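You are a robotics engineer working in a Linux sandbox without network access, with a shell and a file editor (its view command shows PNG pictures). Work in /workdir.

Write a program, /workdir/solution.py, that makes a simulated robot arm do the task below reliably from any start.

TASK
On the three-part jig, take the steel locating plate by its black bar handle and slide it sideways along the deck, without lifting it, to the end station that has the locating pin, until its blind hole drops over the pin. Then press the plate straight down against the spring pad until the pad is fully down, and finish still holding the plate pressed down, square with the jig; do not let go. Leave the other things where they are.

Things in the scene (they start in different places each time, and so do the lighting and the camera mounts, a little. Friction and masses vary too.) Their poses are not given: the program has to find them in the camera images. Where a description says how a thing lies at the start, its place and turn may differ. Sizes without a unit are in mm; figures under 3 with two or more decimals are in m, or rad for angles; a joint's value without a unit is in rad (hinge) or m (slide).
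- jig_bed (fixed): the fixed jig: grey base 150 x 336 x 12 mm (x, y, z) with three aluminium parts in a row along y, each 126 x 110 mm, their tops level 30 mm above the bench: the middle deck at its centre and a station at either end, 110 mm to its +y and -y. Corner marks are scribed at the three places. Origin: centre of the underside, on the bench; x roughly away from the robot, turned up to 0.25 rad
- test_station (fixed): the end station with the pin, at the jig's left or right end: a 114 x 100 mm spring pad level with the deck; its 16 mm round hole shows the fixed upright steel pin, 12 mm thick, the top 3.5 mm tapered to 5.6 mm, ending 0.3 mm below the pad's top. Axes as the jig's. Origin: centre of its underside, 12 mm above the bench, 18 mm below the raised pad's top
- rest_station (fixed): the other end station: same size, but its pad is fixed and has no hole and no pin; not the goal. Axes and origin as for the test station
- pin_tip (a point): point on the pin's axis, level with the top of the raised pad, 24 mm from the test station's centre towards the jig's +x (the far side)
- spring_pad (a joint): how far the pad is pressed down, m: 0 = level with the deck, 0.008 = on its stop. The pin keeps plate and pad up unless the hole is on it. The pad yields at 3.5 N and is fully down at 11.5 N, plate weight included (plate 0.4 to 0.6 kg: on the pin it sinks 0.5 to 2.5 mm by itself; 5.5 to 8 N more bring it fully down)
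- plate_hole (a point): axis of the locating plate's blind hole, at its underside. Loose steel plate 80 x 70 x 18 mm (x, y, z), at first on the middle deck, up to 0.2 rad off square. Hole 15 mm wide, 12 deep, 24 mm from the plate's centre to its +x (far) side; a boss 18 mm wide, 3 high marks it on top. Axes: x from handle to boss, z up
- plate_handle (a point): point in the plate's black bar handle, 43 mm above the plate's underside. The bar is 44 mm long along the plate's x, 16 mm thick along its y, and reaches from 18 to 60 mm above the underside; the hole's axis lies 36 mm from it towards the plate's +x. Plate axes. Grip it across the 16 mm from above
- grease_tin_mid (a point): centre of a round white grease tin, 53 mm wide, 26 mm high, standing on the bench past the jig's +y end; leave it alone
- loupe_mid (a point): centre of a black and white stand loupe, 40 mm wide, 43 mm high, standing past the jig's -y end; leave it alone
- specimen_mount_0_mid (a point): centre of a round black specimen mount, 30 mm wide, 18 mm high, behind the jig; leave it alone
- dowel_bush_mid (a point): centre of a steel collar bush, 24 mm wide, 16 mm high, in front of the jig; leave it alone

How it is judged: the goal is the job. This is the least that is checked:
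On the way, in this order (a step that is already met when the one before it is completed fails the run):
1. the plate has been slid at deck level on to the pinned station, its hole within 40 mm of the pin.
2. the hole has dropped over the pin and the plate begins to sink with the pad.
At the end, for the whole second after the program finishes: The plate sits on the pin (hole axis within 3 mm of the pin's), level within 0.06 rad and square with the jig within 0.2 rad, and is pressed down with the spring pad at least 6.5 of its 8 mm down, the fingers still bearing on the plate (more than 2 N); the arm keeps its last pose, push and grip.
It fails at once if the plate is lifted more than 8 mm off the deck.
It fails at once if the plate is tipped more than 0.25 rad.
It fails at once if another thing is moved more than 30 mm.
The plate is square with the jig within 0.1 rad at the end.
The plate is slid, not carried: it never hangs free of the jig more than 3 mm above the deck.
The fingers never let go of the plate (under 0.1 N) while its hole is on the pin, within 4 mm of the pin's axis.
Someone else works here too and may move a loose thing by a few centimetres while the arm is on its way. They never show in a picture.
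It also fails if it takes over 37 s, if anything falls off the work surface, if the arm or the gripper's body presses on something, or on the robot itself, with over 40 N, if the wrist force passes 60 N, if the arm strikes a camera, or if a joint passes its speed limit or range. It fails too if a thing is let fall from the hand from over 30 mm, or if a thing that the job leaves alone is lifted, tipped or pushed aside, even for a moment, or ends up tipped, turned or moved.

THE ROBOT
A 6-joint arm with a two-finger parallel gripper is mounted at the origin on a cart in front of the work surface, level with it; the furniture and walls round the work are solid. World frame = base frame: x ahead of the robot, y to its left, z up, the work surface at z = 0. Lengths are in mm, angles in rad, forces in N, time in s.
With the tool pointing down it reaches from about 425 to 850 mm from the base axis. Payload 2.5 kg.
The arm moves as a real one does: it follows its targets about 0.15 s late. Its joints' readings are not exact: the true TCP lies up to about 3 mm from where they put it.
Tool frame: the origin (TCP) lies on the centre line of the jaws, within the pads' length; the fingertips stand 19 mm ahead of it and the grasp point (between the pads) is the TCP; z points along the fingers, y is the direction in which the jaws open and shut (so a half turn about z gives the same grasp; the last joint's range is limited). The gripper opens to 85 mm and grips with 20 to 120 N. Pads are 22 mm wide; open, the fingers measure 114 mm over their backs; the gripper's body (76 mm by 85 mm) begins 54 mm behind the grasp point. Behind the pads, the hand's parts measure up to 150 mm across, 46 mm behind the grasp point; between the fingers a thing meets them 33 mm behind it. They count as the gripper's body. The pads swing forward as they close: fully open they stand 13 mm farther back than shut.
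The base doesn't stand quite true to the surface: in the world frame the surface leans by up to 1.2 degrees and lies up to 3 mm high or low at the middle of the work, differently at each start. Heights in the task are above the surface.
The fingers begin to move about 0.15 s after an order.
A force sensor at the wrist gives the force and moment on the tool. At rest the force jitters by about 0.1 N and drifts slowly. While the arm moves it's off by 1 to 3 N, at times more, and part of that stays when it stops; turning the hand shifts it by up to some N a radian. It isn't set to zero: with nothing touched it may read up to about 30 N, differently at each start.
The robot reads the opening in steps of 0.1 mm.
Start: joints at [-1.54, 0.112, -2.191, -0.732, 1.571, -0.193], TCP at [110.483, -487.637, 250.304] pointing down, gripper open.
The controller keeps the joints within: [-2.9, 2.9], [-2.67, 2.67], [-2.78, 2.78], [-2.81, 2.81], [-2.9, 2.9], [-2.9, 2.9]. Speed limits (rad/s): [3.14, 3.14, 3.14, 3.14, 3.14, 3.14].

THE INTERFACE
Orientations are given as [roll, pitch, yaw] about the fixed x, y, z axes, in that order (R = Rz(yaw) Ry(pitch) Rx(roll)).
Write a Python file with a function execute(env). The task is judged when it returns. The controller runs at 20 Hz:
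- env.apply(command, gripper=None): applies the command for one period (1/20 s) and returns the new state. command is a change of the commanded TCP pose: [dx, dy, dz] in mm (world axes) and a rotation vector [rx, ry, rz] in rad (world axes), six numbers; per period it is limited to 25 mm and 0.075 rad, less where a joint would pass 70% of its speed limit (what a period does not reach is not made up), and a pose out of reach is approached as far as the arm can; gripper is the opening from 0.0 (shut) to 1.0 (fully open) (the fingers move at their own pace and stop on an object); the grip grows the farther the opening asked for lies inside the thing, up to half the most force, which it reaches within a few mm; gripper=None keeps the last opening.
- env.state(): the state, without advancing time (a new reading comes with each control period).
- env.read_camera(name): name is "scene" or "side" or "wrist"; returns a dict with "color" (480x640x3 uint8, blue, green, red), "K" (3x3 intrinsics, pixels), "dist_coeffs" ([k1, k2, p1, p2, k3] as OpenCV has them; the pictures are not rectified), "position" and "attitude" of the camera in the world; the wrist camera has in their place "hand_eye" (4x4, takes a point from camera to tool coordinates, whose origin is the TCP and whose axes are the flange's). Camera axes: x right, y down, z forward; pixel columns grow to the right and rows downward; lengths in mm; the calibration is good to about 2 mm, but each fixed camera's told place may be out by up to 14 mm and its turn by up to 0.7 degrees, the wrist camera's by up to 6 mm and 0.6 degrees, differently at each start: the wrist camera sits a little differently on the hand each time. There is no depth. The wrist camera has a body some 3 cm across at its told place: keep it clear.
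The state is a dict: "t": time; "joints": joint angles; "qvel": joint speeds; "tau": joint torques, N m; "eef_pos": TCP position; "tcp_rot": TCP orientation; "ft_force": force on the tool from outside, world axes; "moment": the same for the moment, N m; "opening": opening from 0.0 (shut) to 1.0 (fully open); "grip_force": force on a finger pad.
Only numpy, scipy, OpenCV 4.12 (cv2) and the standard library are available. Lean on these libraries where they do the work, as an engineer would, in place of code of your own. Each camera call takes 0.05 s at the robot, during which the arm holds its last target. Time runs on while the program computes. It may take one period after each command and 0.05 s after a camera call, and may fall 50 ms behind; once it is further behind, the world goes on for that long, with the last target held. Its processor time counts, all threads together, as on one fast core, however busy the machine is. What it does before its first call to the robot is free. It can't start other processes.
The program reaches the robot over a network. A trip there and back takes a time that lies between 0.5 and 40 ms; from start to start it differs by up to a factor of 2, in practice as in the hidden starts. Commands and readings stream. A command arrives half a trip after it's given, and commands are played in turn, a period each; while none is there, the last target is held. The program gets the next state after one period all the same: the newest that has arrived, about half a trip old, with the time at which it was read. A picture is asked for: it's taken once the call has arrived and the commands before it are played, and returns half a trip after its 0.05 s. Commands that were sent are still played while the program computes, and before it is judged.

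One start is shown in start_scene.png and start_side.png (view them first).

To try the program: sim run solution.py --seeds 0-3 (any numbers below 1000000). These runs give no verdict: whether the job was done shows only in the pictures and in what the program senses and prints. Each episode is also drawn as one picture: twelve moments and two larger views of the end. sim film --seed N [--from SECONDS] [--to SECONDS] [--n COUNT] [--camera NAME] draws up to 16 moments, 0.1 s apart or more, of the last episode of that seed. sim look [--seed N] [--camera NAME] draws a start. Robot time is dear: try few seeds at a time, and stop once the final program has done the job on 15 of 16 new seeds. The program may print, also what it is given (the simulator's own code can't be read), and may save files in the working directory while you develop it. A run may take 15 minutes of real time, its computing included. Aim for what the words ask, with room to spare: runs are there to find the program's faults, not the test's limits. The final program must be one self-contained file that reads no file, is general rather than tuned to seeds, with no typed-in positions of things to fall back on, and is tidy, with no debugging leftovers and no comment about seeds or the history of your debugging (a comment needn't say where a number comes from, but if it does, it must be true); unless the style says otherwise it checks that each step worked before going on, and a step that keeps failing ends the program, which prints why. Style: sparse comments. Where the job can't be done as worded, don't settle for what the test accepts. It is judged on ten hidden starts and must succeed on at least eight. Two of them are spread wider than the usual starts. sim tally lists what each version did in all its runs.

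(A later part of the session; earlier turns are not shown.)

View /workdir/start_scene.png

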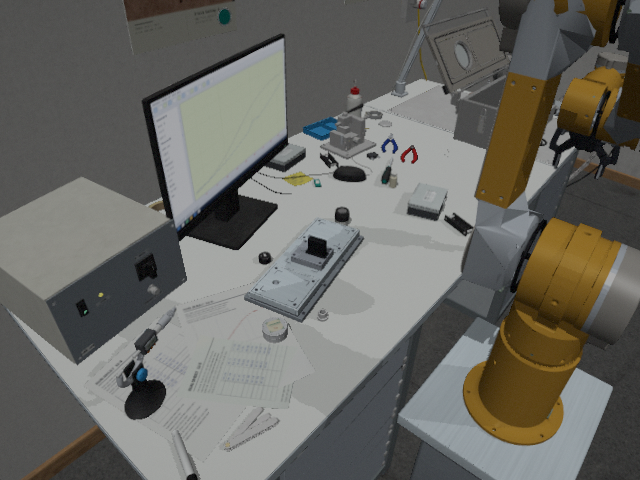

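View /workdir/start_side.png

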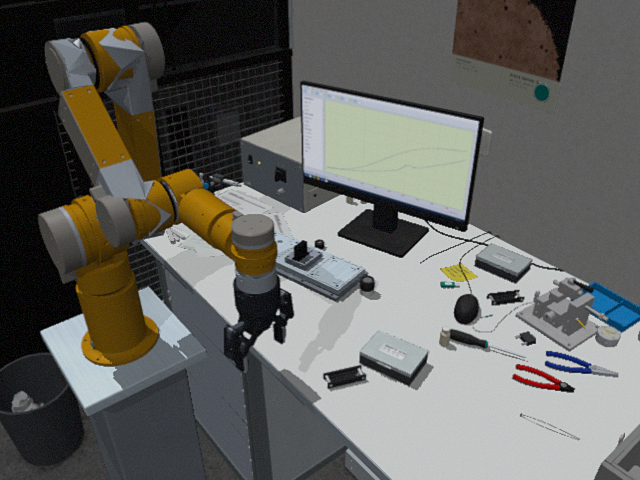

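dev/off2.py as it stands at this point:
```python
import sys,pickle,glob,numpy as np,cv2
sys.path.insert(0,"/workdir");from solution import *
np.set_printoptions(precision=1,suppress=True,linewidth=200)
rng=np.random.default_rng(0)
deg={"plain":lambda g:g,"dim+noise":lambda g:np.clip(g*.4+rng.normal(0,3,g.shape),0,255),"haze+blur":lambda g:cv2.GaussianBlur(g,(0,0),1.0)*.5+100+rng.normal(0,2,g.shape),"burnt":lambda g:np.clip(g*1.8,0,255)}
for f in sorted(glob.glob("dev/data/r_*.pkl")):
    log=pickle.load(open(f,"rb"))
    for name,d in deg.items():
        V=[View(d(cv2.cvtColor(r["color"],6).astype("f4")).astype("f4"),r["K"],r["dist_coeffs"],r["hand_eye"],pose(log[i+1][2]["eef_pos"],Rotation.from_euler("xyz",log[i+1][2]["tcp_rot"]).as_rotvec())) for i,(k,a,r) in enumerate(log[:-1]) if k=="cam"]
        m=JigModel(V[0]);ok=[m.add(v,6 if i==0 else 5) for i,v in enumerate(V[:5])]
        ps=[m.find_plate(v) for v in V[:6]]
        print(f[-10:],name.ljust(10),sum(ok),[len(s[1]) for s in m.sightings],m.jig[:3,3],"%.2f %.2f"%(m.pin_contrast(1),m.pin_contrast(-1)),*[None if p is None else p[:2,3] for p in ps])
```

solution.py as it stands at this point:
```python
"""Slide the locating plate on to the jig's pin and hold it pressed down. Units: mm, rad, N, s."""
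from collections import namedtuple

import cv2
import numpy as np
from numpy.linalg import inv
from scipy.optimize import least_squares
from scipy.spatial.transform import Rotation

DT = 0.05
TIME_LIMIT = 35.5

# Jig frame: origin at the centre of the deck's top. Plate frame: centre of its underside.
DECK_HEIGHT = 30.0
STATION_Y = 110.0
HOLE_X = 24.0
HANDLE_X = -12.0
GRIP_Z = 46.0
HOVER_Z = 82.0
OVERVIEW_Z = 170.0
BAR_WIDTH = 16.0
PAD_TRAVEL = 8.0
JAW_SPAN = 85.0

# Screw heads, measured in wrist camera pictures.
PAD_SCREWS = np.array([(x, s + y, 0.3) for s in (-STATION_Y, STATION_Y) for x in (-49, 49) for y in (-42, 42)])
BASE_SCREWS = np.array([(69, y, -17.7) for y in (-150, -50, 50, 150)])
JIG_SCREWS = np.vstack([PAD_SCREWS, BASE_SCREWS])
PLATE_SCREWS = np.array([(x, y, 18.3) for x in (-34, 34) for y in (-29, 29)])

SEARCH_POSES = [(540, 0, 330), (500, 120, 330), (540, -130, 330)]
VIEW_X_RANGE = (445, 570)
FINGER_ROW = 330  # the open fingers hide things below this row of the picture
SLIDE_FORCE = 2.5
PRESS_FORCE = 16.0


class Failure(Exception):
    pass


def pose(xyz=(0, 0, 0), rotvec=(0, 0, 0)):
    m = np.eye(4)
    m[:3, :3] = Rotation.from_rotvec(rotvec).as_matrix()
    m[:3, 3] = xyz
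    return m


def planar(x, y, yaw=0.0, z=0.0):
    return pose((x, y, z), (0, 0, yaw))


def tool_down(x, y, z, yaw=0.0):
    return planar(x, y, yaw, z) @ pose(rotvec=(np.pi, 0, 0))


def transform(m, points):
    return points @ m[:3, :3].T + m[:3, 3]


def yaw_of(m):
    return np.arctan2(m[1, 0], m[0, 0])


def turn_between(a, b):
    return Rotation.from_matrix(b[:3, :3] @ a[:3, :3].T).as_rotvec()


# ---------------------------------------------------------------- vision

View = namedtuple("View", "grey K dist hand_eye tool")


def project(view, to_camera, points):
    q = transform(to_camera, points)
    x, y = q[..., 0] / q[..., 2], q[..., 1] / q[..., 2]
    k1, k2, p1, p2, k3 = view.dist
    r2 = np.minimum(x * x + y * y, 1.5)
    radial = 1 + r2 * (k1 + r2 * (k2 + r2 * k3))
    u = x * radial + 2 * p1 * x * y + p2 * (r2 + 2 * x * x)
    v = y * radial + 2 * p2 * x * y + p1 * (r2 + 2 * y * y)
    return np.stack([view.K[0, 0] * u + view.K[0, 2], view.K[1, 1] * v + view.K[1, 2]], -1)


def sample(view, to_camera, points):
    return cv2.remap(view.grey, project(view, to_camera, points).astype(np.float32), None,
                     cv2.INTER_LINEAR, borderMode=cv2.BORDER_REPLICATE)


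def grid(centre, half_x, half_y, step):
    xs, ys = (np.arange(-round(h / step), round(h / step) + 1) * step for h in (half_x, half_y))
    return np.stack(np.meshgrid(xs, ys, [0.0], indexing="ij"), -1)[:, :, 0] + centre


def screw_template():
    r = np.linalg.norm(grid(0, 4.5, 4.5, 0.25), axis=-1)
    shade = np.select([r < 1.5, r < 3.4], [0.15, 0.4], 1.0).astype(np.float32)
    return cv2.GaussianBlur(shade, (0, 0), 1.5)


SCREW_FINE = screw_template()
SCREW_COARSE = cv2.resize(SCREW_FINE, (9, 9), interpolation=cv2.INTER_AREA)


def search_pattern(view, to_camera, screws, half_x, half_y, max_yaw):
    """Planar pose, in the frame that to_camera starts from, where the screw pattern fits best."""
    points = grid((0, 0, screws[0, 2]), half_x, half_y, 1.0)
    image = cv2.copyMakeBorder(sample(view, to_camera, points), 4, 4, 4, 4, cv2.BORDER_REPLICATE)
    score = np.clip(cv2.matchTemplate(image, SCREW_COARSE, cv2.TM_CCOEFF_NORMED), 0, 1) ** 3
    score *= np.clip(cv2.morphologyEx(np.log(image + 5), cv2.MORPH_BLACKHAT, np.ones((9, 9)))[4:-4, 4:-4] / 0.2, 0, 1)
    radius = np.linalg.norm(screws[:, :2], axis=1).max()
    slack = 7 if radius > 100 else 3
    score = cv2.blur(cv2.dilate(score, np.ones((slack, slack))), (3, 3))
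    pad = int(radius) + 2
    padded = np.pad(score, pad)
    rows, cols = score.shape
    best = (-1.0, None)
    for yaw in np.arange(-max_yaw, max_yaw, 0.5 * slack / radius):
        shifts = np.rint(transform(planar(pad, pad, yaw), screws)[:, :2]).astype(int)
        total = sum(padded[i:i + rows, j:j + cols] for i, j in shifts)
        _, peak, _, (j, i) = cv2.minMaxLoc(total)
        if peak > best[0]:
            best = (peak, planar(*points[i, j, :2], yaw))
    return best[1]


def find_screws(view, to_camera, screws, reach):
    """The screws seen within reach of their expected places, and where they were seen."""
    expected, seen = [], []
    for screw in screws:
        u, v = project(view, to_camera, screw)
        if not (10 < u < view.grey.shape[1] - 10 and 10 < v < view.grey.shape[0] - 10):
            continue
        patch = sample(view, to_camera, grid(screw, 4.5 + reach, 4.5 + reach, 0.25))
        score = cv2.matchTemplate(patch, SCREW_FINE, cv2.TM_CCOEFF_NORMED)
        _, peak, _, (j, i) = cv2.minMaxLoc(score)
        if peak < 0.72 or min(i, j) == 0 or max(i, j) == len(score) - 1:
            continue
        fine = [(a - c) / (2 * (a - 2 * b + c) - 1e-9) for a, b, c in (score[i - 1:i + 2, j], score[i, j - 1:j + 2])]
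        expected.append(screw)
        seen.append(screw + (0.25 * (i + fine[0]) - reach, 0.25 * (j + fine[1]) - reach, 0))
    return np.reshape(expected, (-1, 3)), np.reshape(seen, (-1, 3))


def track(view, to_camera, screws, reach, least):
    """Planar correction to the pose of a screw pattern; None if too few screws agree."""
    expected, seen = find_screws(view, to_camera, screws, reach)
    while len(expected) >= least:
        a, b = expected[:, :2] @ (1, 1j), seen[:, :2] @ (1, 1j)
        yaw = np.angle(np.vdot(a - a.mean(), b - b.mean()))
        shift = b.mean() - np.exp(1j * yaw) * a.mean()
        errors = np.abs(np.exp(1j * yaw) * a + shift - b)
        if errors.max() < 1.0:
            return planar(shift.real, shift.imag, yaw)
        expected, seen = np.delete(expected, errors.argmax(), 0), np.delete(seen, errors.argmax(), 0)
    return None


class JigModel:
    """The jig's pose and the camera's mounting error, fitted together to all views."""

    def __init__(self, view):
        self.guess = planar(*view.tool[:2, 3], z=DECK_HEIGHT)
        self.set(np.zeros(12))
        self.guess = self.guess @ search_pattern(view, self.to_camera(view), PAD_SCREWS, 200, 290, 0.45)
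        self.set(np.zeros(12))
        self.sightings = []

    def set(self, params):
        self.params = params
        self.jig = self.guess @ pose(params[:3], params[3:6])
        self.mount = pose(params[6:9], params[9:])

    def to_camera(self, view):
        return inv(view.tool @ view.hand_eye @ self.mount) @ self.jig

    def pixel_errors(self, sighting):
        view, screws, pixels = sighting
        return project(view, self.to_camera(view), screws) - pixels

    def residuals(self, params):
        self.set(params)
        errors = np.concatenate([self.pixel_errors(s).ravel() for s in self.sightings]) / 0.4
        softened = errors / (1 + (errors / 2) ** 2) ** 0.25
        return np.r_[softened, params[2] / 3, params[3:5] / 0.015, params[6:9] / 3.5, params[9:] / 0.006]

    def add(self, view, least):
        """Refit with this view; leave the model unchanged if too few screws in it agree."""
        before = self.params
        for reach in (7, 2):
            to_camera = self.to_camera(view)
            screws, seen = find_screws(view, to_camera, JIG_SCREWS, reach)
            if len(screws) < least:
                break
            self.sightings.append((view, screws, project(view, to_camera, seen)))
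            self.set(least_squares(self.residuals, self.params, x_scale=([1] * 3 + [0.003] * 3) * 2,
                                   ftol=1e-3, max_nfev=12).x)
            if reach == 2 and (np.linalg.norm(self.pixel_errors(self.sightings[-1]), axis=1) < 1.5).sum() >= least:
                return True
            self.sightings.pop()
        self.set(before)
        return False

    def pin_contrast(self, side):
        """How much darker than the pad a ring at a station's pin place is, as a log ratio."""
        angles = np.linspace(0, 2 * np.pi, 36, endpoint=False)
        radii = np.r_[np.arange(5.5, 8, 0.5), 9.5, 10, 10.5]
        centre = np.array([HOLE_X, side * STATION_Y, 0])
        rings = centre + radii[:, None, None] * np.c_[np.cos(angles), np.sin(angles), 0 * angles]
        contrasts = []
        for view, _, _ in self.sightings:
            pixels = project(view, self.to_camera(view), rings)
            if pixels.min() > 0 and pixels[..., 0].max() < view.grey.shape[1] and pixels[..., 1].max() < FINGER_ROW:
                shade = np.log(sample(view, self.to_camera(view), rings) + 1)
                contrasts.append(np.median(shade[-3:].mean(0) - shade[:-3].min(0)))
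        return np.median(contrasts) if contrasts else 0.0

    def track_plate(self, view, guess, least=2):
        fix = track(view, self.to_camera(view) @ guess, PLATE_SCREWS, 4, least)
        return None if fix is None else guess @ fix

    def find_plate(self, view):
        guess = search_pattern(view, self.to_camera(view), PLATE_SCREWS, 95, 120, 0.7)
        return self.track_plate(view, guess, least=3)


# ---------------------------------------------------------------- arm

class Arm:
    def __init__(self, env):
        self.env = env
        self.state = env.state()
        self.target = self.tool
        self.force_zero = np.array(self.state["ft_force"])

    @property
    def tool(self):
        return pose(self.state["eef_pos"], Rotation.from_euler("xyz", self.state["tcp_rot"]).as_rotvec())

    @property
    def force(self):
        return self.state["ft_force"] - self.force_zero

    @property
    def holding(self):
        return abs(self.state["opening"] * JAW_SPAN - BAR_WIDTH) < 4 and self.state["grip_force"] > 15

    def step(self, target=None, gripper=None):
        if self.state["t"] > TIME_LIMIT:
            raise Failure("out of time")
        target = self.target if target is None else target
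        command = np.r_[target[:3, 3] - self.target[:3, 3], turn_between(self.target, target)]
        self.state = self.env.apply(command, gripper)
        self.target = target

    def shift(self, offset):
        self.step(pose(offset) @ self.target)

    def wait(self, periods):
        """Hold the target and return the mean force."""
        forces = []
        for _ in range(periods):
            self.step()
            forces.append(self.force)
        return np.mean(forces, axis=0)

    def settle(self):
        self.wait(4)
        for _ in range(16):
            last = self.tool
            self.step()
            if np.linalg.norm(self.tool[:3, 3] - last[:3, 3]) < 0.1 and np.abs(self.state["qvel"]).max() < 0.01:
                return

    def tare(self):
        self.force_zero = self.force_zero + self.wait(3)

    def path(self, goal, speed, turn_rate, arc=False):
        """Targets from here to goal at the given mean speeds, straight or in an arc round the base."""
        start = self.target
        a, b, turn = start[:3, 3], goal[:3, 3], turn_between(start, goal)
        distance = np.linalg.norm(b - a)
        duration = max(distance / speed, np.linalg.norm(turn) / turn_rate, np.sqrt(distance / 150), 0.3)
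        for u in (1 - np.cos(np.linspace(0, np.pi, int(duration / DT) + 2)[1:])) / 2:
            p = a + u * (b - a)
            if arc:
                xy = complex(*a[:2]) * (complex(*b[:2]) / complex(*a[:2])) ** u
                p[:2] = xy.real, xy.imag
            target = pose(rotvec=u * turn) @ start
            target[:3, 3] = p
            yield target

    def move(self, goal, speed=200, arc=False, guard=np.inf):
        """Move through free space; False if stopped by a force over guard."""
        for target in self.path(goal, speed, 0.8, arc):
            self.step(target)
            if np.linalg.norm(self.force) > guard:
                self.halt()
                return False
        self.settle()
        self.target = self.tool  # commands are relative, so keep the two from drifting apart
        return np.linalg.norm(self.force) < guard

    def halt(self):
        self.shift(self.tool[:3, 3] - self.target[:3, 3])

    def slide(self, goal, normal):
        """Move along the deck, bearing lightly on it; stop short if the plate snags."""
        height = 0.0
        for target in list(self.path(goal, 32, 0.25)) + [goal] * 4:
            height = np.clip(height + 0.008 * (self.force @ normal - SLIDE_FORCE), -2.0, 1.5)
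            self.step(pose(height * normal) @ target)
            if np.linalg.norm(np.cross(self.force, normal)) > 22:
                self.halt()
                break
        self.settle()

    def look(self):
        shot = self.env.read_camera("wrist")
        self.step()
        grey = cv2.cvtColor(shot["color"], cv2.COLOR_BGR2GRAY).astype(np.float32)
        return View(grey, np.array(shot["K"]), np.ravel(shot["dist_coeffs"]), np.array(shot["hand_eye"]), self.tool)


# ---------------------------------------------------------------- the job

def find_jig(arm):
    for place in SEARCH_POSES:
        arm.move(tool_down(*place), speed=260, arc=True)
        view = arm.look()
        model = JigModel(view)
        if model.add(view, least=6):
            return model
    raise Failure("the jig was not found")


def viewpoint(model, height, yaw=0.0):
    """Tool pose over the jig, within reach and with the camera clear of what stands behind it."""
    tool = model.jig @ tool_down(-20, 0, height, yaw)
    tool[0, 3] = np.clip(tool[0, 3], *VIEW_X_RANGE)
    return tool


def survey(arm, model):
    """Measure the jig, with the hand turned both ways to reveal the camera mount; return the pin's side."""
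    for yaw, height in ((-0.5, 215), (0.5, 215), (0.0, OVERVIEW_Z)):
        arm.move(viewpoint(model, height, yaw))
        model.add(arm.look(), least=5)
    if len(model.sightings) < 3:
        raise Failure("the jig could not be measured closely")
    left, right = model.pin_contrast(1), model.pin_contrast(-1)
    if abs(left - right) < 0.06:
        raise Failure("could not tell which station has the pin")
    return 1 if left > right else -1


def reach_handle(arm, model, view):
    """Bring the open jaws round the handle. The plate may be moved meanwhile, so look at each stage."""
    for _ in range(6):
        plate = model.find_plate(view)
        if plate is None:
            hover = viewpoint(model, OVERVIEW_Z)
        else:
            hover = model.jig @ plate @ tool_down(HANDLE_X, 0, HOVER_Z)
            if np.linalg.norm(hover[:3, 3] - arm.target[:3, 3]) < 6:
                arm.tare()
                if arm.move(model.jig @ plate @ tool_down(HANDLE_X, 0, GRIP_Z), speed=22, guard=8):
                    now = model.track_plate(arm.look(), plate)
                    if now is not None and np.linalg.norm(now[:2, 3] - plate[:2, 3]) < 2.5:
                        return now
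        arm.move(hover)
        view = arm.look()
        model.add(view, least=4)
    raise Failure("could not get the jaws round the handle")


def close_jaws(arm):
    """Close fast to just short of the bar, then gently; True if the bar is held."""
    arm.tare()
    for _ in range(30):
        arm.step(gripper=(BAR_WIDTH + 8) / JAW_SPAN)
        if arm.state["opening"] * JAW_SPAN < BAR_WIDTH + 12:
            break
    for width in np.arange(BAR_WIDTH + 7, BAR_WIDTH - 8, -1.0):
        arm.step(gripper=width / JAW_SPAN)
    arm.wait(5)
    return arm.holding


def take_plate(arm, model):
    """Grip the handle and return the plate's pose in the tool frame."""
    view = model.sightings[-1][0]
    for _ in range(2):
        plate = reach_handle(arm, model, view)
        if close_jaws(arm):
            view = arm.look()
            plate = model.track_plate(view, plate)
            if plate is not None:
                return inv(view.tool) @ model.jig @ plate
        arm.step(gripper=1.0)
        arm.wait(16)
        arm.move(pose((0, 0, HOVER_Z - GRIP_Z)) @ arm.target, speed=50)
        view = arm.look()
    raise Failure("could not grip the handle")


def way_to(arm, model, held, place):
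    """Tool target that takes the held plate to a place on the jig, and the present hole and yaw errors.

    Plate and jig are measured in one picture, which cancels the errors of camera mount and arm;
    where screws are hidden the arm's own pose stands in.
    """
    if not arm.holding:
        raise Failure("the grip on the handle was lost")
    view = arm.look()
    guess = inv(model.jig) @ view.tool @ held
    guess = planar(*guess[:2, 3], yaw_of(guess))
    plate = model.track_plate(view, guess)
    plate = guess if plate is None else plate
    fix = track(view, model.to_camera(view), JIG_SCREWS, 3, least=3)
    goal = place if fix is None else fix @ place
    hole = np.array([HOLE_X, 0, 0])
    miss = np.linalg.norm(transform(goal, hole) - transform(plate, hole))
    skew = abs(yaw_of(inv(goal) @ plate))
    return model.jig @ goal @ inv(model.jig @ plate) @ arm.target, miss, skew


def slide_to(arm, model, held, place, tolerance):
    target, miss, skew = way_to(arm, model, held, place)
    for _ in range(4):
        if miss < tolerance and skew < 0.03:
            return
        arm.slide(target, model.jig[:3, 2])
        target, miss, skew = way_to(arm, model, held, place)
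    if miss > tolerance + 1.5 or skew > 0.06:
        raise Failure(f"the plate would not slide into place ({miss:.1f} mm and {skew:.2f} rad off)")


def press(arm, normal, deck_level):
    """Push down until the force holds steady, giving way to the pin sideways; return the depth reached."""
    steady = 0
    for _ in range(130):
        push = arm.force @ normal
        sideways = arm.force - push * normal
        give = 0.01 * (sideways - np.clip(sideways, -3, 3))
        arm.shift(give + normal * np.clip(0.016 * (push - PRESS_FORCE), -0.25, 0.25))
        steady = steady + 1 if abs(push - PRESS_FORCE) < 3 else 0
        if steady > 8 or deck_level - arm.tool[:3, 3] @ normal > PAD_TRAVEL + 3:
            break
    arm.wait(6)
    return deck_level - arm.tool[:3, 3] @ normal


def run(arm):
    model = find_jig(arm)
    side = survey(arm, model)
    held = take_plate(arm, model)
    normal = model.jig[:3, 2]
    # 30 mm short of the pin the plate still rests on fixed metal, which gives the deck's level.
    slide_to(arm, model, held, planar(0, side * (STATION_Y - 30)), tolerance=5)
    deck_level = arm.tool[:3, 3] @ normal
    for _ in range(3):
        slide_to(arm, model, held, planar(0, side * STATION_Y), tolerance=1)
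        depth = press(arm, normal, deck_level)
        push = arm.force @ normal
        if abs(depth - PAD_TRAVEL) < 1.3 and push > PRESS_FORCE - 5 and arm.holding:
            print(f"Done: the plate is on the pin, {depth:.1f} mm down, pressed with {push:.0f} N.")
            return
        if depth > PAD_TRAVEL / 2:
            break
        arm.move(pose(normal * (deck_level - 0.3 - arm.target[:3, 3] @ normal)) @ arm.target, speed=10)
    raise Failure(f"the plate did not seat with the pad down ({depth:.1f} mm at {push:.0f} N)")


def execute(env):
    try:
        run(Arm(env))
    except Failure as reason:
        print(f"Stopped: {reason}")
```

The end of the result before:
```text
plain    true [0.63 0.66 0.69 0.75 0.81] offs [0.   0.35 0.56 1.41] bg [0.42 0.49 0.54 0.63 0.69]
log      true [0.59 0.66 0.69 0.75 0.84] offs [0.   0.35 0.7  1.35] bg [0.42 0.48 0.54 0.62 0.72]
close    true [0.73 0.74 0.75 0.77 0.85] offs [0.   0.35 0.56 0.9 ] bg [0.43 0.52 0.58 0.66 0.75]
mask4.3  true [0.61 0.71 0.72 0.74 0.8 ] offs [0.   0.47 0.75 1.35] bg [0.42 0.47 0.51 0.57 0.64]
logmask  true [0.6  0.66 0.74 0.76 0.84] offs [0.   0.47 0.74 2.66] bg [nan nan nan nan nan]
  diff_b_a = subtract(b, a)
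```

```bash
cd /workdir; python3 - <<'E'
s=open("solution.py").read()
def rep(a,b):
    global s
    assert s.count(a)==1,a
    s=s.replace(a,b)
rep('''def screw_template():''','''def unshade(image, size):
    """Brightness relative to the surroundings: removes shadows, keeps dark spots under size pixels."""
    return (image + 1) / (cv2.morphologyEx(image, cv2.MORPH_CLOSE, np.ones((size, size), np.uint8)) + 1)


def screw_template():''')
rep('''    image = cv2.copyMakeBorder(sample(view, to_camera, points), 4, 4, 4, 4, cv2.BORDER_REPLICATE)
    score = np.clip(cv2.matchTemplate(image, SCREW_COARSE, cv2.TM_CCOEFF_NORMED), 0, 1) ** 3
    score *= np.clip(cv2.morphologyEx(np.log(image + 5), cv2.MORPH_BLACKHAT, np.ones((9, 9)))[4:-4, 4:-4] / 0.2, 0, 1)
''','''    image = unshade(sample(view, to_camera, points), 9)
    match = cv2.matchTemplate(np.pad(image, 4, "edge"), SCREW_COARSE, cv2.TM_CCOEFF_NORMED)
    score = np.clip(match, 0, 1) ** 3 * np.clip((1 - image) / 0.18, 0, 1)
''')
rep("patch = sample(view, to_camera, grid(screw, 4.5 + reach, 4.5 + reach, 0.25))","patch = unshade(sample(view, to_camera, grid(screw, 4.5 + reach, 4.5 + reach, 0.25)), 33)")
rep("peak < 0.72","peak < 0.64")
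rep('''    def find_plate(self, view):
        guess = search_pattern(view, self.to_camera(view), PLATE_SCREWS, 95, 120, 0.7)
        return self.track_plate(view, guess, least=3)
''','''    def find_plate(self, view, last_seen=None):
        guess = search_pattern(view, self.to_camera(view), PLATE_SCREWS, 95, 120, 0.7)
        plate = self.track_plate(view, guess, least=3)
        if plate is None and last_seen is not None:
            return self.track_plate(view, last_seen)
        return plate
''')
rep('''    for _ in range(6):
        plate = model.find_plate(view)
        if plate is None:
            hover = viewpoint(model, OVERVIEW_Z)
''','''    plate = None
    for attempt in range(6):
        plate = model.find_plate(view, plate)
        if plate is None:
            hover = viewpoint(model, OVERVIEW_Z, 0.3 * (-1) ** attempt)
''')
open("solution.py","w").write(s)
E
sed -i 's/^"mask4.3.*/"rect":lambda p:mt(unshade(p,33),SCREW_FINE)}/' dev/off4.py; python3 dev/off4.py; sed -i 's/V\[:6\]\]/V[:8 if "144764" in f else 6]]/' dev/off2.py; python3 dev/off2.py
```

```text
plain    true [0.63 0.66 0.69 0.75 0.81] offs [0.   0.35 0.56 1.41] bg [0.42 0.5  0.54 0.63 0.69]
log      true [0.59 0.66 0.69 0.75 0.84] offs [0.   0.35 0.7  1.35] bg [0.42 0.48 0.54 0.61 0.72]
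close    true [0.73 0.74 0.75 0.77 0.85] offs [0.   0.35 0.56 0.9 ] bg [0.44 0.52 0.58 0.66 0.75]
rect     true [0.59 0.76 0.77 0.78 0.84] offs [0.   0.35 0.56 0.9 ] bg [0.44 0.53 0.58 0.67 0.86]
140895.pkl plain      5 [12, 10, 10, 12, 9] [519.6  59.   33.9] 0.01 0.73 [-11.9   8.5] [-12.1   8.6] [-11.9   8.6] [-12.    8.4] [-11.9   8.5] [-11.8   8.4]
140895.pkl dim+noise  5 [12, 10, 10, 12, 9] [519.6  59.   34.2] 0.03 0.72 [-11.9   8.5] [-12.1   8.6] [-12.    8.6] [-12.    8.4] [-12.    8.5] [-11.8   8.4]
140895.pkl haze+blur  5 [12, 10, 10, 12, 9] [519.6  59.   33.9] 0.01 0.18 [-11.9   8.5] [-12.1   8.7] [-11.9   8.6] [-12.    8.4] [-11.8   8.5] [-11.7   8.5]
140895.pkl burnt      5 [12, 10, 10, 12, 9] [519.6  59.   33.9] 0.00 0.59 [-11.9   8.5] [-12.1   8.6] [-11.9   8.6] [-12.    8.4] [-12.    8.5] [-11.8   8.4]
142094.pkl plain      5 [12, 10, 10, 12, 8] [576.8   4.7  30.6] 1.31 0.01 [-8.4 -1.6] [-8.4 -1.7] [-8.5 -1.5] [-8.4 -1.6] [-8.4 -1.6] [-8.2 -1.6]
142094.pkl dim+noise  5 [12, 10, 10, 12, 8] [576.8   4.8  30.5] 1.32 0.04 [-8.4 -1.6] [-8.4 -1.7] [-8.5 -1.5] [-8.5 -1.6] [-8.4 -1.6] [-8.2 -1.6]
142094.pkl haze+blur  5 [12, 10, 10, 12, 8] [576.8   4.7  30.6] 0.37 0.01 [-8.4 -1.6] [-8.4 -1.7] [-8.5 -1.5] [-8.4 -1.6] [-8.4 -1.6] [-8.2 -1.6]
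142094.pkl burnt      5 [12, 10, 10, 12, 8] [576.8   4.7  30.6] 1.14 0.01 [-8.4 -1.6] [-8.4 -1.7] [-8.5 -1.5] [-8.4 -1.6] [-8.4 -1.6] [-8.2 -1.6]
142102.pkl plain      5 [11, 10, 10, 12, 9] [582.4   1.   30.7] 0.77 0.01 [ 1.  -4.1] [ 1.  -4.2] [ 1.  -4.2] [ 0.9 -4.1] [ 0.9 -4.1] [ 0.6 -4.1]
142102.pkl dim+noise  5 [11, 10, 10, 12, 9] [582.5   1.   30.6] 0.75 0.02 [ 1.  -4.1] [ 0.9 -4.3] [ 1.  -4.2] [ 0.9 -4. ] [ 0.8 -4.1] [ 0.6 -4.1]
142102.pkl haze+blur  5 [11, 10, 10, 12, 9] [582.5   1.   30.9] 0.23 0.01 [ 1.  -4.1] [ 0.9 -4.2] [ 0.9 -4.2] [ 0.9 -4.1] [ 0.9 -4.1] [ 0.5 -4.2]
142102.pkl burnt      5 [11, 10, 10, 12, 9] [582.4   1.   30.7] 0.73 0.00 [ 1.  -4.1] [ 0.9 -4.3] [ 1.  -4.2] [ 0.9 -4.1] [ 0.9 -4.1] [ 0.6 -4.1]
142753.pkl plain      5 [12, 10, 10, 12, 7] [ 573.4 -101.5   28.1] -0.00 1.07 [-4.  2.] [-3.8  1.5] [-4.1  1.7] [-3.9  1.8] [-4.   1.8] [-3.9  1.8]
142753.pkl dim+noise  5 [12, 10, 10, 12, 7] [ 573.4 -101.5   28.1] 0.04 1.06 [-3.9  2. ] [-3.8  1.5] [-4.1  1.7] [-3.9  1.8] [-4.   1.8] [-3.9  1.8]
142753.pkl haze+blur  5 [12, 10, 10, 12, 7] [ 573.4 -101.6   28.3] 0.01 0.34 [-4.  2.] [-3.8  1.5] [-4.1  1.7] [-3.9  1.8] [-4.   1.8] [-3.9  1.8]
142753.pkl burnt      5 [12, 10, 10, 12, 7] [ 573.4 -101.5   28.1] 0.00 0.91 [-4.  2.] [-3.8  1.5] [-4.1  1.7] [-3.9  1.8] [-4.   1.8] [-3.9  1.8]
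142760.pkl plain      5 [12, 10, 10, 12, 9] [457.7 -16.6  31.3] 0.00 1.11 [-5.9 -7.6] [-5.8 -7.7] [-5.9 -7.5] [-5.9 -7.6] [-5.9 -7.6] [-5.8 -7.7]
142760.pkl dim+noise  5 [12, 10, 10, 12, 9] [457.7 -16.6  31.4] 0.02 1.06 [-5.9 -7.6] [-5.8 -7.8] [-5.9 -7.5] [-5.9 -7.6] [-5.9 -7.6] [-5.8 -7.7]
142760.pkl haze+blur  5 [12, 10, 10, 12, 9] [457.7 -16.6  31.2] 0.01 0.34 [-6.  -7.6] [-5.8 -7.8] [-5.9 -7.5] [-5.9 -7.6] [-5.8 -7.6] [-5.7 -7.7]
142760.pkl burnt      5 [12, 10, 10, 12, 9] [457.7 -16.6  31.3] 0.00 0.88 [-5.9 -7.6] [-5.9 -7.8] [-6.  -7.5] [-5.9 -7.6] [-6.  -7.6] [-5.9 -7.7]
142766.pkl plain      5 [12, 10, 10, 12, 8] [567.8 -51.1  30.4] 0.00 0.88 [-0.6 -1.6] [-0.5 -1.9] [-0.6 -1.7] [-0.5 -1.7] [-0.5 -1.7] [-0.5 -1.6]
142766.pkl dim+noise  5 [12, 10, 10, 12, 8] [567.8 -51.1  30.4] 0.03 0.88 [-0.6 -1.6] [-0.5 -1.9] [-0.6 -1.7] [-0.5 -1.7] [-0.4 -1.7] [-0.5 -1.6]
142766.pkl haze+blur  5 [12, 10, 10, 12, 8] [567.8 -51.1  30.3] 0.01 0.28 [-0.6 -1.6] [-0.5 -1.9] [-0.6 -1.7] [-0.6 -1.7] [-0.5 -1.7] [-0.4 -1.6]
142766.pkl burnt      5 [12, 10, 10, 12, 8] [567.8 -51.1  30.3] 0.00 0.76 [-0.6 -1.6] [-0.5 -1.8] [-0.7 -1.7] [-0.6 -1.7] [-0.5 -1.7] [-0.5 -1.6]
142773.pkl plain      5 [12, 10, 10, 12, 7] [473.7 109.3  31.3] 1.13 0.00 [-6.4 -1.8] [-6.5 -1.5] [-6.7 -1.4] [-6.4 -1.6] [-6.4 -1.7] [-6.3 -1.7]
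142773.pkl dim+noise  5 [12, 10, 10, 12, 7] [473.7 109.3  31.4] 1.14 0.02 [-6.4 -1.7] [-6.5 -1.5] [-6.7 -1.4] [-6.4 -1.6] [-6.4 -1.7] [-6.3 -1.7]
142773.pkl haze+blur  5 [12, 10, 10, 12, 7] [473.6 109.3  31.4] 0.33 0.01 [-6.3 -1.8] [-6.4 -1.5] [-6.7 -1.4] [-6.4 -1.6] [-6.4 -1.7] [-6.3 -1.7]
142773.pkl burnt      5 [12, 10, 10, 12, 6] [473.7 109.3  31.5] 0.94 0.00 [-6.3 -1.8] [-6.5 -1.5] [-6.7 -1.3] [-6.3 -1.6] [-6.4 -1.6] [-6.3 -1.6]
143174.pkl plain      5 [12, 10, 10, 12, 9] [577.1 -14.2  28.9] -0.00 0.85 [0.4 4. ] [0.3 3.9] [0.2 4. ] [0.2 3.9] [0.3 3.9] [0.3 3.8]
143174.pkl dim+noise  5 [12, 10, 10, 12, 9] [577.1 -14.2  28.9] 0.03 0.86 [0.3 4. ] [0.3 3.9] [0.2 4. ] [0.2 3.8] [0.3 3.9] [0.3 3.8]
143174.pkl haze+blur  5 [12, 10, 10, 12, 9] [577.1 -14.2  29. ] 0.01 0.25 [0.4 4. ] [0.3 3.9] [0.2 4. ] [0.2 3.9] [0.4 3.9] [0.3 3.8]
143174.pkl burnt      5 [12, 10, 10, 12, 9] [577.1 -14.2  28.9] 0.00 0.82 [0.4 4. ] [0.3 3.9] [0.2 4. ] [0.2 3.9] [0.3 3.9] [0.3 3.7]
144764.pkl plain      5 [12, 10, 10, 12, 8] [522.1  37.6  31.4] 1.06 0.00 [ 0.4 -1.7] [ 0.5 -1.8] [ 0.3 -1.8] [ 0.3 -1.8] [ 0.4 -1.9] [ 0.3 -1.8] [ 0.3 -1.9] [ 0.2 -1.9]
144764.pkl dim+noise  5 [12, 10, 10, 12, 8] [522.1  37.5  31.4] 1.03 0.03 [ 0.3 -1.7] [ 0.4 -1.8] [ 0.3 -1.8] [ 0.3 -1.8] [ 0.4 -1.9] [ 0.3 -1.8] [ 0.3 -1.9] [ 0.3 -1.9]
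144764.pkl haze+blur  5 [12, 10, 10, 12, 8] [522.1  37.5  31.5] 0.35 0.01 [ 0.4 -1.7] [ 0.5 -1.8] [ 0.4 -1.8] [ 0.2 -1.8] [ 0.4 -2. ] [ 0.2 -1.9] [ 0.3 -1.9] [ 0.2 -2. ]
144764.pkl burnt      5 [12, 10, 10, 12, 8] [522.1  37.5  31.4] 0.84 0.00 [ 0.4 -1.7] [ 0.4 -1.8] [ 0.3 -1.7] [ 0.4 -1.8] [ 0.3 -1.8] [ 0.4 -1.8] [ 0.2 -1.8] [ 0.3 -1.8]
145307.pkl plain      5 [12, 10, 10, 12, 9] [482.7 -68.1  33.9] 1.06 0.00 [  8.4 -11.8] [  8.4 -11.9] [  8.3 -11.7] [  8.4 -11.7] [  8.4 -11.8] [  8.5 -11.6]
145307.pkl dim+noise  5 [12, 10, 10, 12, 9] [482.7 -68.2  33.9] 1.03 0.03 [  8.5 -11.8] [  8.4 -11.9] [  8.3 -11.7] [  8.4 -11.8] [  8.4 -11.8] [  8.5 -11.6]
145307.pkl haze+blur  5 [12, 10, 10, 12, 9] [482.8 -68.2  33.8] 0.28 0.01 [  8.4 -11.8] [  8.4 -11.9] [  8.3 -11.7] [  8.4 -11.8] [  8.4 -11.8] [  8.5 -11.6]
145307.pkl burnt      5 [12, 10, 10, 12, 9] [482.7 -68.1  33.9] 1.02 0.00 [  8.4 -11.8] [  8.4 -11.9] [  8.3 -11.7] [  8.4 -11.7] [  8.4 -11.8] [  8.5 -11.6]
```

```bash
cd /workdir; cat solution.py; sim run solution.py --seeds 1000-1007
```

```text
"""Slide the locating plate on to the jig's pin and hold it pressed down. Units: mm, rad, N, s."""
from collections import namedtuple

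import cv2
import numpy as np
from numpy.linalg import inv
from scipy.optimize import least_squares
from scipy.spatial.transform import Rotation

DT = 0.05
TIME_LIMIT = 35.5

# Jig frame: origin at the centre of the deck's top. Plate frame: centre of its underside.
DECK_HEIGHT = 30.0
STATION_Y = 110.0
HOLE_X = 24.0
HANDLE_X = -12.0
GRIP_Z = 46.0
HOVER_Z = 82.0
OVERVIEW_Z = 170.0
BAR_WIDTH = 16.0
PAD_TRAVEL = 8.0
JAW_SPAN = 85.0

# Screw heads, measured in wrist camera pictures.
PAD_SCREWS = np.array([(x, s + y, 0.3) for s in (-STATION_Y, STATION_Y) for x in (-49, 49) for y in (-42, 42)])
BASE_SCREWS = np.array([(69, y, -17.7) for y in (-150, -50, 50, 150)])
JIG_SCREWS = np.vstack([PAD_SCREWS, BASE_SCREWS])
PLATE_SCREWS = np.array([(x, y, 18.3) for x in (-34, 34) for y in (-29, 29)])

SEARCH_POSES = [(540, 0, 330), (500, 120, 330), (540, -130, 330)]
VIEW_X_RANGE = (445, 570)
FINGER_ROW = 330  # the open fingers hide things below this row of the picture
SLIDE_FORCE = 2.5
PRESS_FORCE = 16.0


class Failure(Exception):
    pass


def pose(xyz=(0, 0, 0), rotvec=(0, 0, 0)):
    m = np.eye(4)
    m[:3, :3] = Rotation.from_rotvec(rotvec).as_matrix()
    m[:3, 3] = xyz
    return m


def planar(x, y, yaw=0.0, z=0.0):
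    return pose((x, y, z), (0, 0, yaw))


def tool_down(x, y, z, yaw=0.0):
    return planar(x, y, yaw, z) @ pose(rotvec=(np.pi, 0, 0))


def transform(m, points):
    return points @ m[:3, :3].T + m[:3, 3]


def yaw_of(m):
    return np.arctan2(m[1, 0], m[0, 0])


def turn_between(a, b):
    return Rotation.from_matrix(b[:3, :3] @ a[:3, :3].T).as_rotvec()


# ---------------------------------------------------------------- vision

View = namedtuple("View", "grey K dist hand_eye tool")


def project(view, to_camera, points):
    q = transform(to_camera, points)
    x, y = q[..., 0] / q[..., 2], q[..., 1] / q[..., 2]
    k1, k2, p1, p2, k3 = view.dist
    r2 = np.minimum(x * x + y * y, 1.5)
    radial = 1 + r2 * (k1 + r2 * (k2 + r2 * k3))
    u = x * radial + 2 * p1 * x * y + p2 * (r2 + 2 * x * x)
    v = y * radial + 2 * p2 * x * y + p1 * (r2 + 2 * y * y)
    return np.stack([view.K[0, 0] * u + view.K[0, 2], view.K[1, 1] * v + view.K[1, 2]], -1)


def sample(view, to_camera, points):
    return cv2.remap(view.grey, project(view, to_camera, points).astype(np.float32), None,
                     cv2.INTER_LINEAR, borderMode=cv2.BORDER_REPLICATE)


def grid(centre, half_x, half_y, step):
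    xs, ys = (np.arange(-round(h / step), round(h / step) + 1) * step for h in (half_x, half_y))
    return np.stack(np.meshgrid(xs, ys, [0.0], indexing="ij"), -1)[:, :, 0] + centre


def unshade(image, size):
    """Brightness relative to the surroundings: removes shadows, keeps dark spots under size pixels."""
    return (image + 1) / (cv2.morphologyEx(image, cv2.MORPH_CLOSE, np.ones((size, size), np.uint8)) + 1)


def screw_template():
    r = np.linalg.norm(grid(0, 4.5, 4.5, 0.25), axis=-1)
    shade = np.select([r < 1.5, r < 3.4], [0.15, 0.4], 1.0).astype(np.float32)
    return cv2.GaussianBlur(shade, (0, 0), 1.5)


SCREW_FINE = screw_template()
SCREW_COARSE = cv2.resize(SCREW_FINE, (9, 9), interpolation=cv2.INTER_AREA)


def search_pattern(view, to_camera, screws, half_x, half_y, max_yaw):
    """Planar pose, in the frame that to_camera starts from, where the screw pattern fits best."""
    points = grid((0, 0, screws[0, 2]), half_x, half_y, 1.0)
    image = unshade(sample(view, to_camera, points), 9)
    match = cv2.matchTemplate(np.pad(image, 4, "edge"), SCREW_COARSE, cv2.TM_CCOEFF_NORMED)
    score = np.clip(match, 0, 1) ** 3 * np.clip((1 - image) / 0.18, 0, 1)
    radius = np.linalg.norm(screws[:, :2], axis=1).max()
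    slack = 7 if radius > 100 else 3
    score = cv2.blur(cv2.dilate(score, np.ones((slack, slack))), (3, 3))
    pad = int(radius) + 2
    padded = np.pad(score, pad)
    rows, cols = score.shape
    best = (-1.0, None)
    for yaw in np.arange(-max_yaw, max_yaw, 0.5 * slack / radius):
        shifts = np.rint(transform(planar(pad, pad, yaw), screws)[:, :2]).astype(int)
        total = sum(padded[i:i + rows, j:j + cols] for i, j in shifts)
        _, peak, _, (j, i) = cv2.minMaxLoc(total)
        if peak > best[0]:
            best = (peak, planar(*points[i, j, :2], yaw))
    return best[1]


def find_screws(view, to_camera, screws, reach):
    """The screws seen within reach of their expected places, and where they were seen."""
    expected, seen = [], []
    for screw in screws:
        u, v = project(view, to_camera, screw)
        if not (10 < u < view.grey.shape[1] - 10 and 10 < v < view.grey.shape[0] - 10):
            continue
        patch = unshade(sample(view, to_camera, grid(screw, 4.5 + reach, 4.5 + reach, 0.25)), 33)
        score = cv2.matchTemplate(patch, SCREW_FINE, cv2.TM_CCOEFF_NORMED)
        _, peak, _, (j, i) = cv2.minMaxLoc(score)
        if peak < 0.64 or min(i, j) == 0 or max(i, j) == len(score) - 1:
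            continue
        fine = [(a - c) / (2 * (a - 2 * b + c) - 1e-9) for a, b, c in (score[i - 1:i + 2, j], score[i, j - 1:j + 2])]
        expected.append(screw)
        seen.append(screw + (0.25 * (i + fine[0]) - reach, 0.25 * (j + fine[1]) - reach, 0))
    return np.reshape(expected, (-1, 3)), np.reshape(seen, (-1, 3))


def track(view, to_camera, screws, reach, least):
    """Planar correction to the pose of a screw pattern; None if too few screws agree."""
    expected, seen = find_screws(view, to_camera, screws, reach)
    while len(expected) >= least:
        a, b = expected[:, :2] @ (1, 1j), seen[:, :2] @ (1, 1j)
        yaw = np.angle(np.vdot(a - a.mean(), b - b.mean()))
        shift = b.mean() - np.exp(1j * yaw) * a.mean()
        errors = np.abs(np.exp(1j * yaw) * a + shift - b)
        if errors.max() < 1.0:
            return planar(shift.real, shift.imag, yaw)
        expected, seen = np.delete(expected, errors.argmax(), 0), np.delete(seen, errors.argmax(), 0)
    return None


class JigModel:
    """The jig's pose and the camera's mounting error, fitted together to all views."""

    def __init__(self, view):
        self.guess = planar(*view.tool[:2, 3], z=DECK_HEIGHT)
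        self.set(np.zeros(12))
        self.guess = self.guess @ search_pattern(view, self.to_camera(view), PAD_SCREWS, 200, 290, 0.45)
        self.set(np.zeros(12))
        self.sightings = []

    def set(self, params):
        self.params = params
        self.jig = self.guess @ pose(params[:3], params[3:6])
        self.mount = pose(params[6:9], params[9:])

    def to_camera(self, view):
        return inv(view.tool @ view.hand_eye @ self.mount) @ self.jig

    def pixel_errors(self, sighting):
        view, screws, pixels = sighting
        return project(view, self.to_camera(view), screws) - pixels

    def residuals(self, params):
        self.set(params)
        errors = np.concatenate([self.pixel_errors(s).ravel() for s in self.sightings]) / 0.4
        softened = errors / (1 + (errors / 2) ** 2) ** 0.25
        return np.r_[softened, params[2] / 3, params[3:5] / 0.015, params[6:9] / 3.5, params[9:] / 0.006]

    def add(self, view, least):
        """Refit with this view; leave the model unchanged if too few screws in it agree."""
        before = self.params
        for reach in (7, 2):
            to_camera = self.to_camera(view)
            screws, seen = find_screws(view, to_camera, JIG_SCREWS, reach)
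            if len(screws) < least:
                break
            self.sightings.append((view, screws, project(view, to_camera, seen)))
            self.set(least_squares(self.residuals, self.params, x_scale=([1] * 3 + [0.003] * 3) * 2,
                                   ftol=1e-3, max_nfev=12).x)
            if reach == 2 and (np.linalg.norm(self.pixel_errors(self.sightings[-1]), axis=1) < 1.5).sum() >= least:
                return True
            self.sightings.pop()
        self.set(before)
        return False

    def pin_contrast(self, side):
        """How much darker than the pad a ring at a station's pin place is, as a log ratio."""
        angles = np.linspace(0, 2 * np.pi, 36, endpoint=False)
        radii = np.r_[np.arange(5.5, 8, 0.5), 9.5, 10, 10.5]
        centre = np.array([HOLE_X, side * STATION_Y, 0])
        rings = centre + radii[:, None, None] * np.c_[np.cos(angles), np.sin(angles), 0 * angles]
        contrasts = []
        for view, _, _ in self.sightings:
            pixels = project(view, self.to_camera(view), rings)
            if pixels.min() > 0 and pixels[..., 0].max() < view.grey.shape[1] and pixels[..., 1].max() < FINGER_ROW:
                shade = np.log(sample(view, self.to_camera(view), rings) + 1)
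                contrasts.append(np.median(shade[-3:].mean(0) - shade[:-3].min(0)))
        return np.median(contrasts) if contrasts else 0.0

    def track_plate(self, view, guess, least=2):
        fix = track(view, self.to_camera(view) @ guess, PLATE_SCREWS, 4, least)
        return None if fix is None else guess @ fix

    def find_plate(self, view, last_seen=None):
        guess = search_pattern(view, self.to_camera(view), PLATE_SCREWS, 95, 120, 0.7)
        plate = self.track_plate(view, guess, least=3)
        if plate is None and last_seen is not None:
            return self.track_plate(view, last_seen)
        return plate


# ---------------------------------------------------------------- arm

class Arm:
    def __init__(self, env):
        self.env = env
        self.state = env.state()
        self.target = self.tool
        self.force_zero = np.array(self.state["ft_force"])

    @property
    def tool(self):
        return pose(self.state["eef_pos"], Rotation.from_euler("xyz", self.state["tcp_rot"]).as_rotvec())

    @property
    def force(self):
        return self.state["ft_force"] - self.force_zero

    @property
    def holding(self):
        return abs(self.state["opening"] * JAW_SPAN - BAR_WIDTH) < 4 and self.state["grip_force"] > 15

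    def step(self, target=None, gripper=None):
        if self.state["t"] > TIME_LIMIT:
            raise Failure("out of time")
        target = self.target if target is None else target
        command = np.r_[target[:3, 3] - self.target[:3, 3], turn_between(self.target, target)]
        self.state = self.env.apply(command, gripper)
        self.target = target

    def shift(self, offset):
        self.step(pose(offset) @ self.target)

    def wait(self, periods):
        """Hold the target and return the mean force."""
        forces = []
        for _ in range(periods):
            self.step()
            forces.append(self.force)
        return np.mean(forces, axis=0)

    def settle(self):
        self.wait(4)
        for _ in range(16):
            last = self.tool
            self.step()
            if np.linalg.norm(self.tool[:3, 3] - last[:3, 3]) < 0.1 and np.abs(self.state["qvel"]).max() < 0.01:
                return

    def tare(self):
        self.force_zero = self.force_zero + self.wait(3)

    def path(self, goal, speed, turn_rate, arc=False):
        """Targets from here to goal at the given mean speeds, straight or in an arc round the base."""
        start = self.target
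        a, b, turn = start[:3, 3], goal[:3, 3], turn_between(start, goal)
        distance = np.linalg.norm(b - a)
        duration = max(distance / speed, np.linalg.norm(turn) / turn_rate, np.sqrt(distance / 150), 0.3)
        for u in (1 - np.cos(np.linspace(0, np.pi, int(duration / DT) + 2)[1:])) / 2:
            p = a + u * (b - a)
            if arc:
                xy = complex(*a[:2]) * (complex(*b[:2]) / complex(*a[:2])) ** u
                p[:2] = xy.real, xy.imag
            target = pose(rotvec=u * turn) @ start
            target[:3, 3] = p
            yield target

    def move(self, goal, speed=200, arc=False, guard=np.inf):
        """Move through free space; False if stopped by a force over guard."""
        for target in self.path(goal, speed, 0.8, arc):
            self.step(target)
            if np.linalg.norm(self.force) > guard:
                self.halt()
                return False
        self.settle()
        self.target = self.tool  # commands are relative, so keep the two from drifting apart
        return np.linalg.norm(self.force) < guard

    def halt(self):
        self.shift(self.tool[:3, 3] - self.target[:3, 3])

    def slide(self, goal, normal):
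        """Move along the deck, bearing lightly on it; stop short if the plate snags."""
        height = 0.0
        for target in list(self.path(goal, 32, 0.25)) + [goal] * 4:
            height = np.clip(height + 0.008 * (self.force @ normal - SLIDE_FORCE), -2.0, 1.5)
            self.step(pose(height * normal) @ target)
            if np.linalg.norm(np.cross(self.force, normal)) > 22:
                self.halt()
                break
        self.settle()

    def look(self):
        shot = self.env.read_camera("wrist")
        self.step()
        grey = cv2.cvtColor(shot["color"], cv2.COLOR_BGR2GRAY).astype(np.float32)
        return View(grey, np.array(shot["K"]), np.ravel(shot["dist_coeffs"]), np.array(shot["hand_eye"]), self.tool)


# ---------------------------------------------------------------- the job

def find_jig(arm):
    for place in SEARCH_POSES:
        arm.move(tool_down(*place), speed=260, arc=True)
        view = arm.look()
        model = JigModel(view)
        if model.add(view, least=6):
            return model
    raise Failure("the jig was not found")


def viewpoint(model, height, yaw=0.0):
    """Tool pose over the jig, within reach and with the camera clear of what stands behind it."""
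    tool = model.jig @ tool_down(-20, 0, height, yaw)
    tool[0, 3] = np.clip(tool[0, 3], *VIEW_X_RANGE)
    return tool


def survey(arm, model):
    """Measure the jig, with the hand turned both ways to reveal the camera mount; return the pin's side."""
    for yaw, height in ((-0.5, 215), (0.5, 215), (0.0, OVERVIEW_Z)):
        arm.move(viewpoint(model, height, yaw))
        model.add(arm.look(), least=5)
    if len(model.sightings) < 3:
        raise Failure("the jig could not be measured closely")
    left, right = model.pin_contrast(1), model.pin_contrast(-1)
    if abs(left - right) < 0.06:
        raise Failure("could not tell which station has the pin")
    return 1 if left > right else -1


def reach_handle(arm, model, view):
    """Bring the open jaws round the handle. The plate may be moved meanwhile, so look at each stage."""
    plate = None
    for attempt in range(6):
        plate = model.find_plate(view, plate)
        if plate is None:
            hover = viewpoint(model, OVERVIEW_Z, 0.3 * (-1) ** attempt)
        else:
            hover = model.jig @ plate @ tool_down(HANDLE_X, 0, HOVER_Z)
            if np.linalg.norm(hover[:3, 3] - arm.target[:3, 3]) < 6:
                arm.tare()
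                if arm.move(model.jig @ plate @ tool_down(HANDLE_X, 0, GRIP_Z), speed=22, guard=8):
                    now = model.track_plate(arm.look(), plate)
                    if now is not None and np.linalg.norm(now[:2, 3] - plate[:2, 3]) < 2.5:
                        return now
        arm.move(hover)
        view = arm.look()
        model.add(view, least=4)
    raise Failure("could not get the jaws round the handle")


def close_jaws(arm):
    """Close fast to just short of the bar, then gently; True if the bar is held."""
    arm.tare()
    for _ in range(30):
        arm.step(gripper=(BAR_WIDTH + 8) / JAW_SPAN)
        if arm.state["opening"] * JAW_SPAN < BAR_WIDTH + 12:
            break
    for width in np.arange(BAR_WIDTH + 7, BAR_WIDTH - 8, -1.0):
        arm.step(gripper=width / JAW_SPAN)
    arm.wait(5)
    return arm.holding


def take_plate(arm, model):
    """Grip the handle and return the plate's pose in the tool frame."""
    view = model.sightings[-1][0]
    for _ in range(2):
        plate = reach_handle(arm, model, view)
        if close_jaws(arm):
            view = arm.look()
            plate = model.track_plate(view, plate)
            if plate is not None:
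                return inv(view.tool) @ model.jig @ plate
        arm.step(gripper=1.0)
        arm.wait(16)
        arm.move(pose((0, 0, HOVER_Z - GRIP_Z)) @ arm.target, speed=50)
        view = arm.look()
    raise Failure("could not grip the handle")


def way_to(arm, model, held, place):
    """Tool target that takes the held plate to a place on the jig, and the present hole and yaw errors.

    Plate and jig are measured in one picture, which cancels the errors of camera mount and arm;
    where screws are hidden the arm's own pose stands in.
    """
    if not arm.holding:
        raise Failure("the grip on the handle was lost")
    view = arm.look()
    guess = inv(model.jig) @ view.tool @ held
    guess = planar(*guess[:2, 3], yaw_of(guess))
    plate = model.track_plate(view, guess)
    plate = guess if plate is None else plate
    fix = track(view, model.to_camera(view), JIG_SCREWS, 3, least=3)
    goal = place if fix is None else fix @ place
    hole = np.array([HOLE_X, 0, 0])
    miss = np.linalg.norm(transform(goal, hole) - transform(plate, hole))
    skew = abs(yaw_of(inv(goal) @ plate))
    return model.jig @ goal @ inv(model.jig @ plate) @ arm.target, miss, skew


def slide_to(arm, model, held, place, tolerance):
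    target, miss, skew = way_to(arm, model, held, place)
    for _ in range(4):
        if miss < tolerance and skew < 0.03:
            return
        arm.slide(target, model.jig[:3, 2])
        target, miss, skew = way_to(arm, model, held, place)
    if miss > tolerance + 1.5 or skew > 0.06:
        raise Failure(f"the plate would not slide into place ({miss:.1f} mm and {skew:.2f} rad off)")


def press(arm, normal, deck_level):
    """Push down until the force holds steady, giving way to the pin sideways; return the depth reached."""
    steady = 0
    for _ in range(130):
        push = arm.force @ normal
        sideways = arm.force - push * normal
        give = 0.01 * (sideways - np.clip(sideways, -3, 3))
        arm.shift(give + normal * np.clip(0.016 * (push - PRESS_FORCE), -0.25, 0.25))
        steady = steady + 1 if abs(push - PRESS_FORCE) < 3 else 0
        if steady > 8 or deck_level - arm.tool[:3, 3] @ normal > PAD_TRAVEL + 3:
            break
    arm.wait(6)
    return deck_level - arm.tool[:3, 3] @ normal


def run(arm):
    model = find_jig(arm)
    side = survey(arm, model)
    held = take_plate(arm, model)
    normal = model.jig[:3, 2]
    # 30 mm short of the pin the plate still rests on fixed metal, which gives the deck's level.
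    slide_to(arm, model, held, planar(0, side * (STATION_Y - 30)), tolerance=5)
    deck_level = arm.tool[:3, 3] @ normal
    for _ in range(3):
        slide_to(arm, model, held, planar(0, side * STATION_Y), tolerance=1)
        depth = press(arm, normal, deck_level)
        push = arm.force @ normal
        if abs(depth - PAD_TRAVEL) < 1.3 and push > PRESS_FORCE - 5 and arm.holding:
            print(f"Done: the plate is on the pin, {depth:.1f} mm down, pressed with {push:.0f} N.")
            return
        if depth > PAD_TRAVEL / 2:
            break
        arm.move(pose(normal * (deck_level - 0.3 - arm.target[:3, 3] @ normal)) @ arm.target, speed=10)
    raise Failure(f"the plate did not seat with the pad down ({depth:.1f} mm at {push:.0f} N)")


def execute(env):
    try:
        run(Arm(env))
    except Failure as reason:
        print(f"Stopped: {reason}")
seed 1000: ran (23.67 s)
  peaks (forces smoothed over 0.04 s; joint_speed as a share of its limit): {'wrist_N': 17.54, 'joint_speed': 0.4}
  printed:
    Done: the plate is on the pin, 8.0 mm down, pressed with 16 N.
seed 1001: ran (23.42 s)
  peaks (forces smoothed over 0.04 s; joint_speed as a share of its limit): {'wrist_N': 17.38, 'joint_speed': 0.39}
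  printed:
    Done: the plate is on the pin, 8.1 mm down, pressed with 15 N.
seed 1002: ran (22.73 s, 0.05 s of it while the program computed)
  peaks (forces smoothed over 0.04 s; joint_speed as a share of its limit): {'wrist_N': 17.96, 'joint_speed': 0.39}
  printed:
    Done: the plate is on the pin, 8.0 mm down, pressed with 16 N.
seed 1003: ran (22.55 s)
  peaks (forces smoothed over 0.04 s; joint_speed as a share of its limit): {'wrist_N': 17.03, 'joint_speed': 0.39}
  printed:
    Done: the plate is on the pin, 8.1 mm down, pressed with 16 N.
seed 1004: ran (23.08 s, 0.06 s of it while the program computed)
  peaks (forces smoothed over 0.04 s; joint_speed as a share of its limit): {'wrist_N': 17.42, 'joint_speed': 0.39}
  printed:
    Done: the plate is on the pin, 8.0 mm down, pressed with 16 N.
seed 1005: ran (23.37 s)
  peaks (forces smoothed over 0.04 s; joint_speed as a share of its limit): {'wrist_N': 16.16, 'joint_speed': 0.38}
  printed:
    Done: the plate is on the pin, 8.2 mm down, pressed with 16 N.
seed 1006: ran (22.58 s)
  peaks (forces smoothed over 0.04 s; joint_speed as a share of its limit): {'wrist_N': 18.02, 'joint_speed': 0.39}
  printed:
    Done: the plate is on the pin, 8.0 mm down, pressed with 16 N.
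seed 1007: ran (22.93 s)
  peaks (forces smoothed over 0.04 s; joint_speed as a share of its limit): {'wrist_N': 17.22, 'joint_speed': 0.41}
  printed:
    Done: the plate is on the pin, 8.1 mm down, pressed with 15 N.
seed 1000 drawn, picture: /workdir/pics/film_22_1000.png
seed 1001 drawn, picture: /workdir/pics/film_22_1001.png
seed 1002 drawn, picture: /workdir/pics/film_22_1002.png
seed 1003 drawn, picture: /workdir/pics/film_22_1003.png
seed 1004 drawn, picture: /workdir/pics/film_22_1004.png
seed 1005 drawn, picture: /workdir/pics/film_22_1005.png
seed 1006 drawn, picture: /workdir/pics/film_22_1006.png
seed 1007 drawn, picture: /workdir/pics/film_22_1007.png
8 run
```

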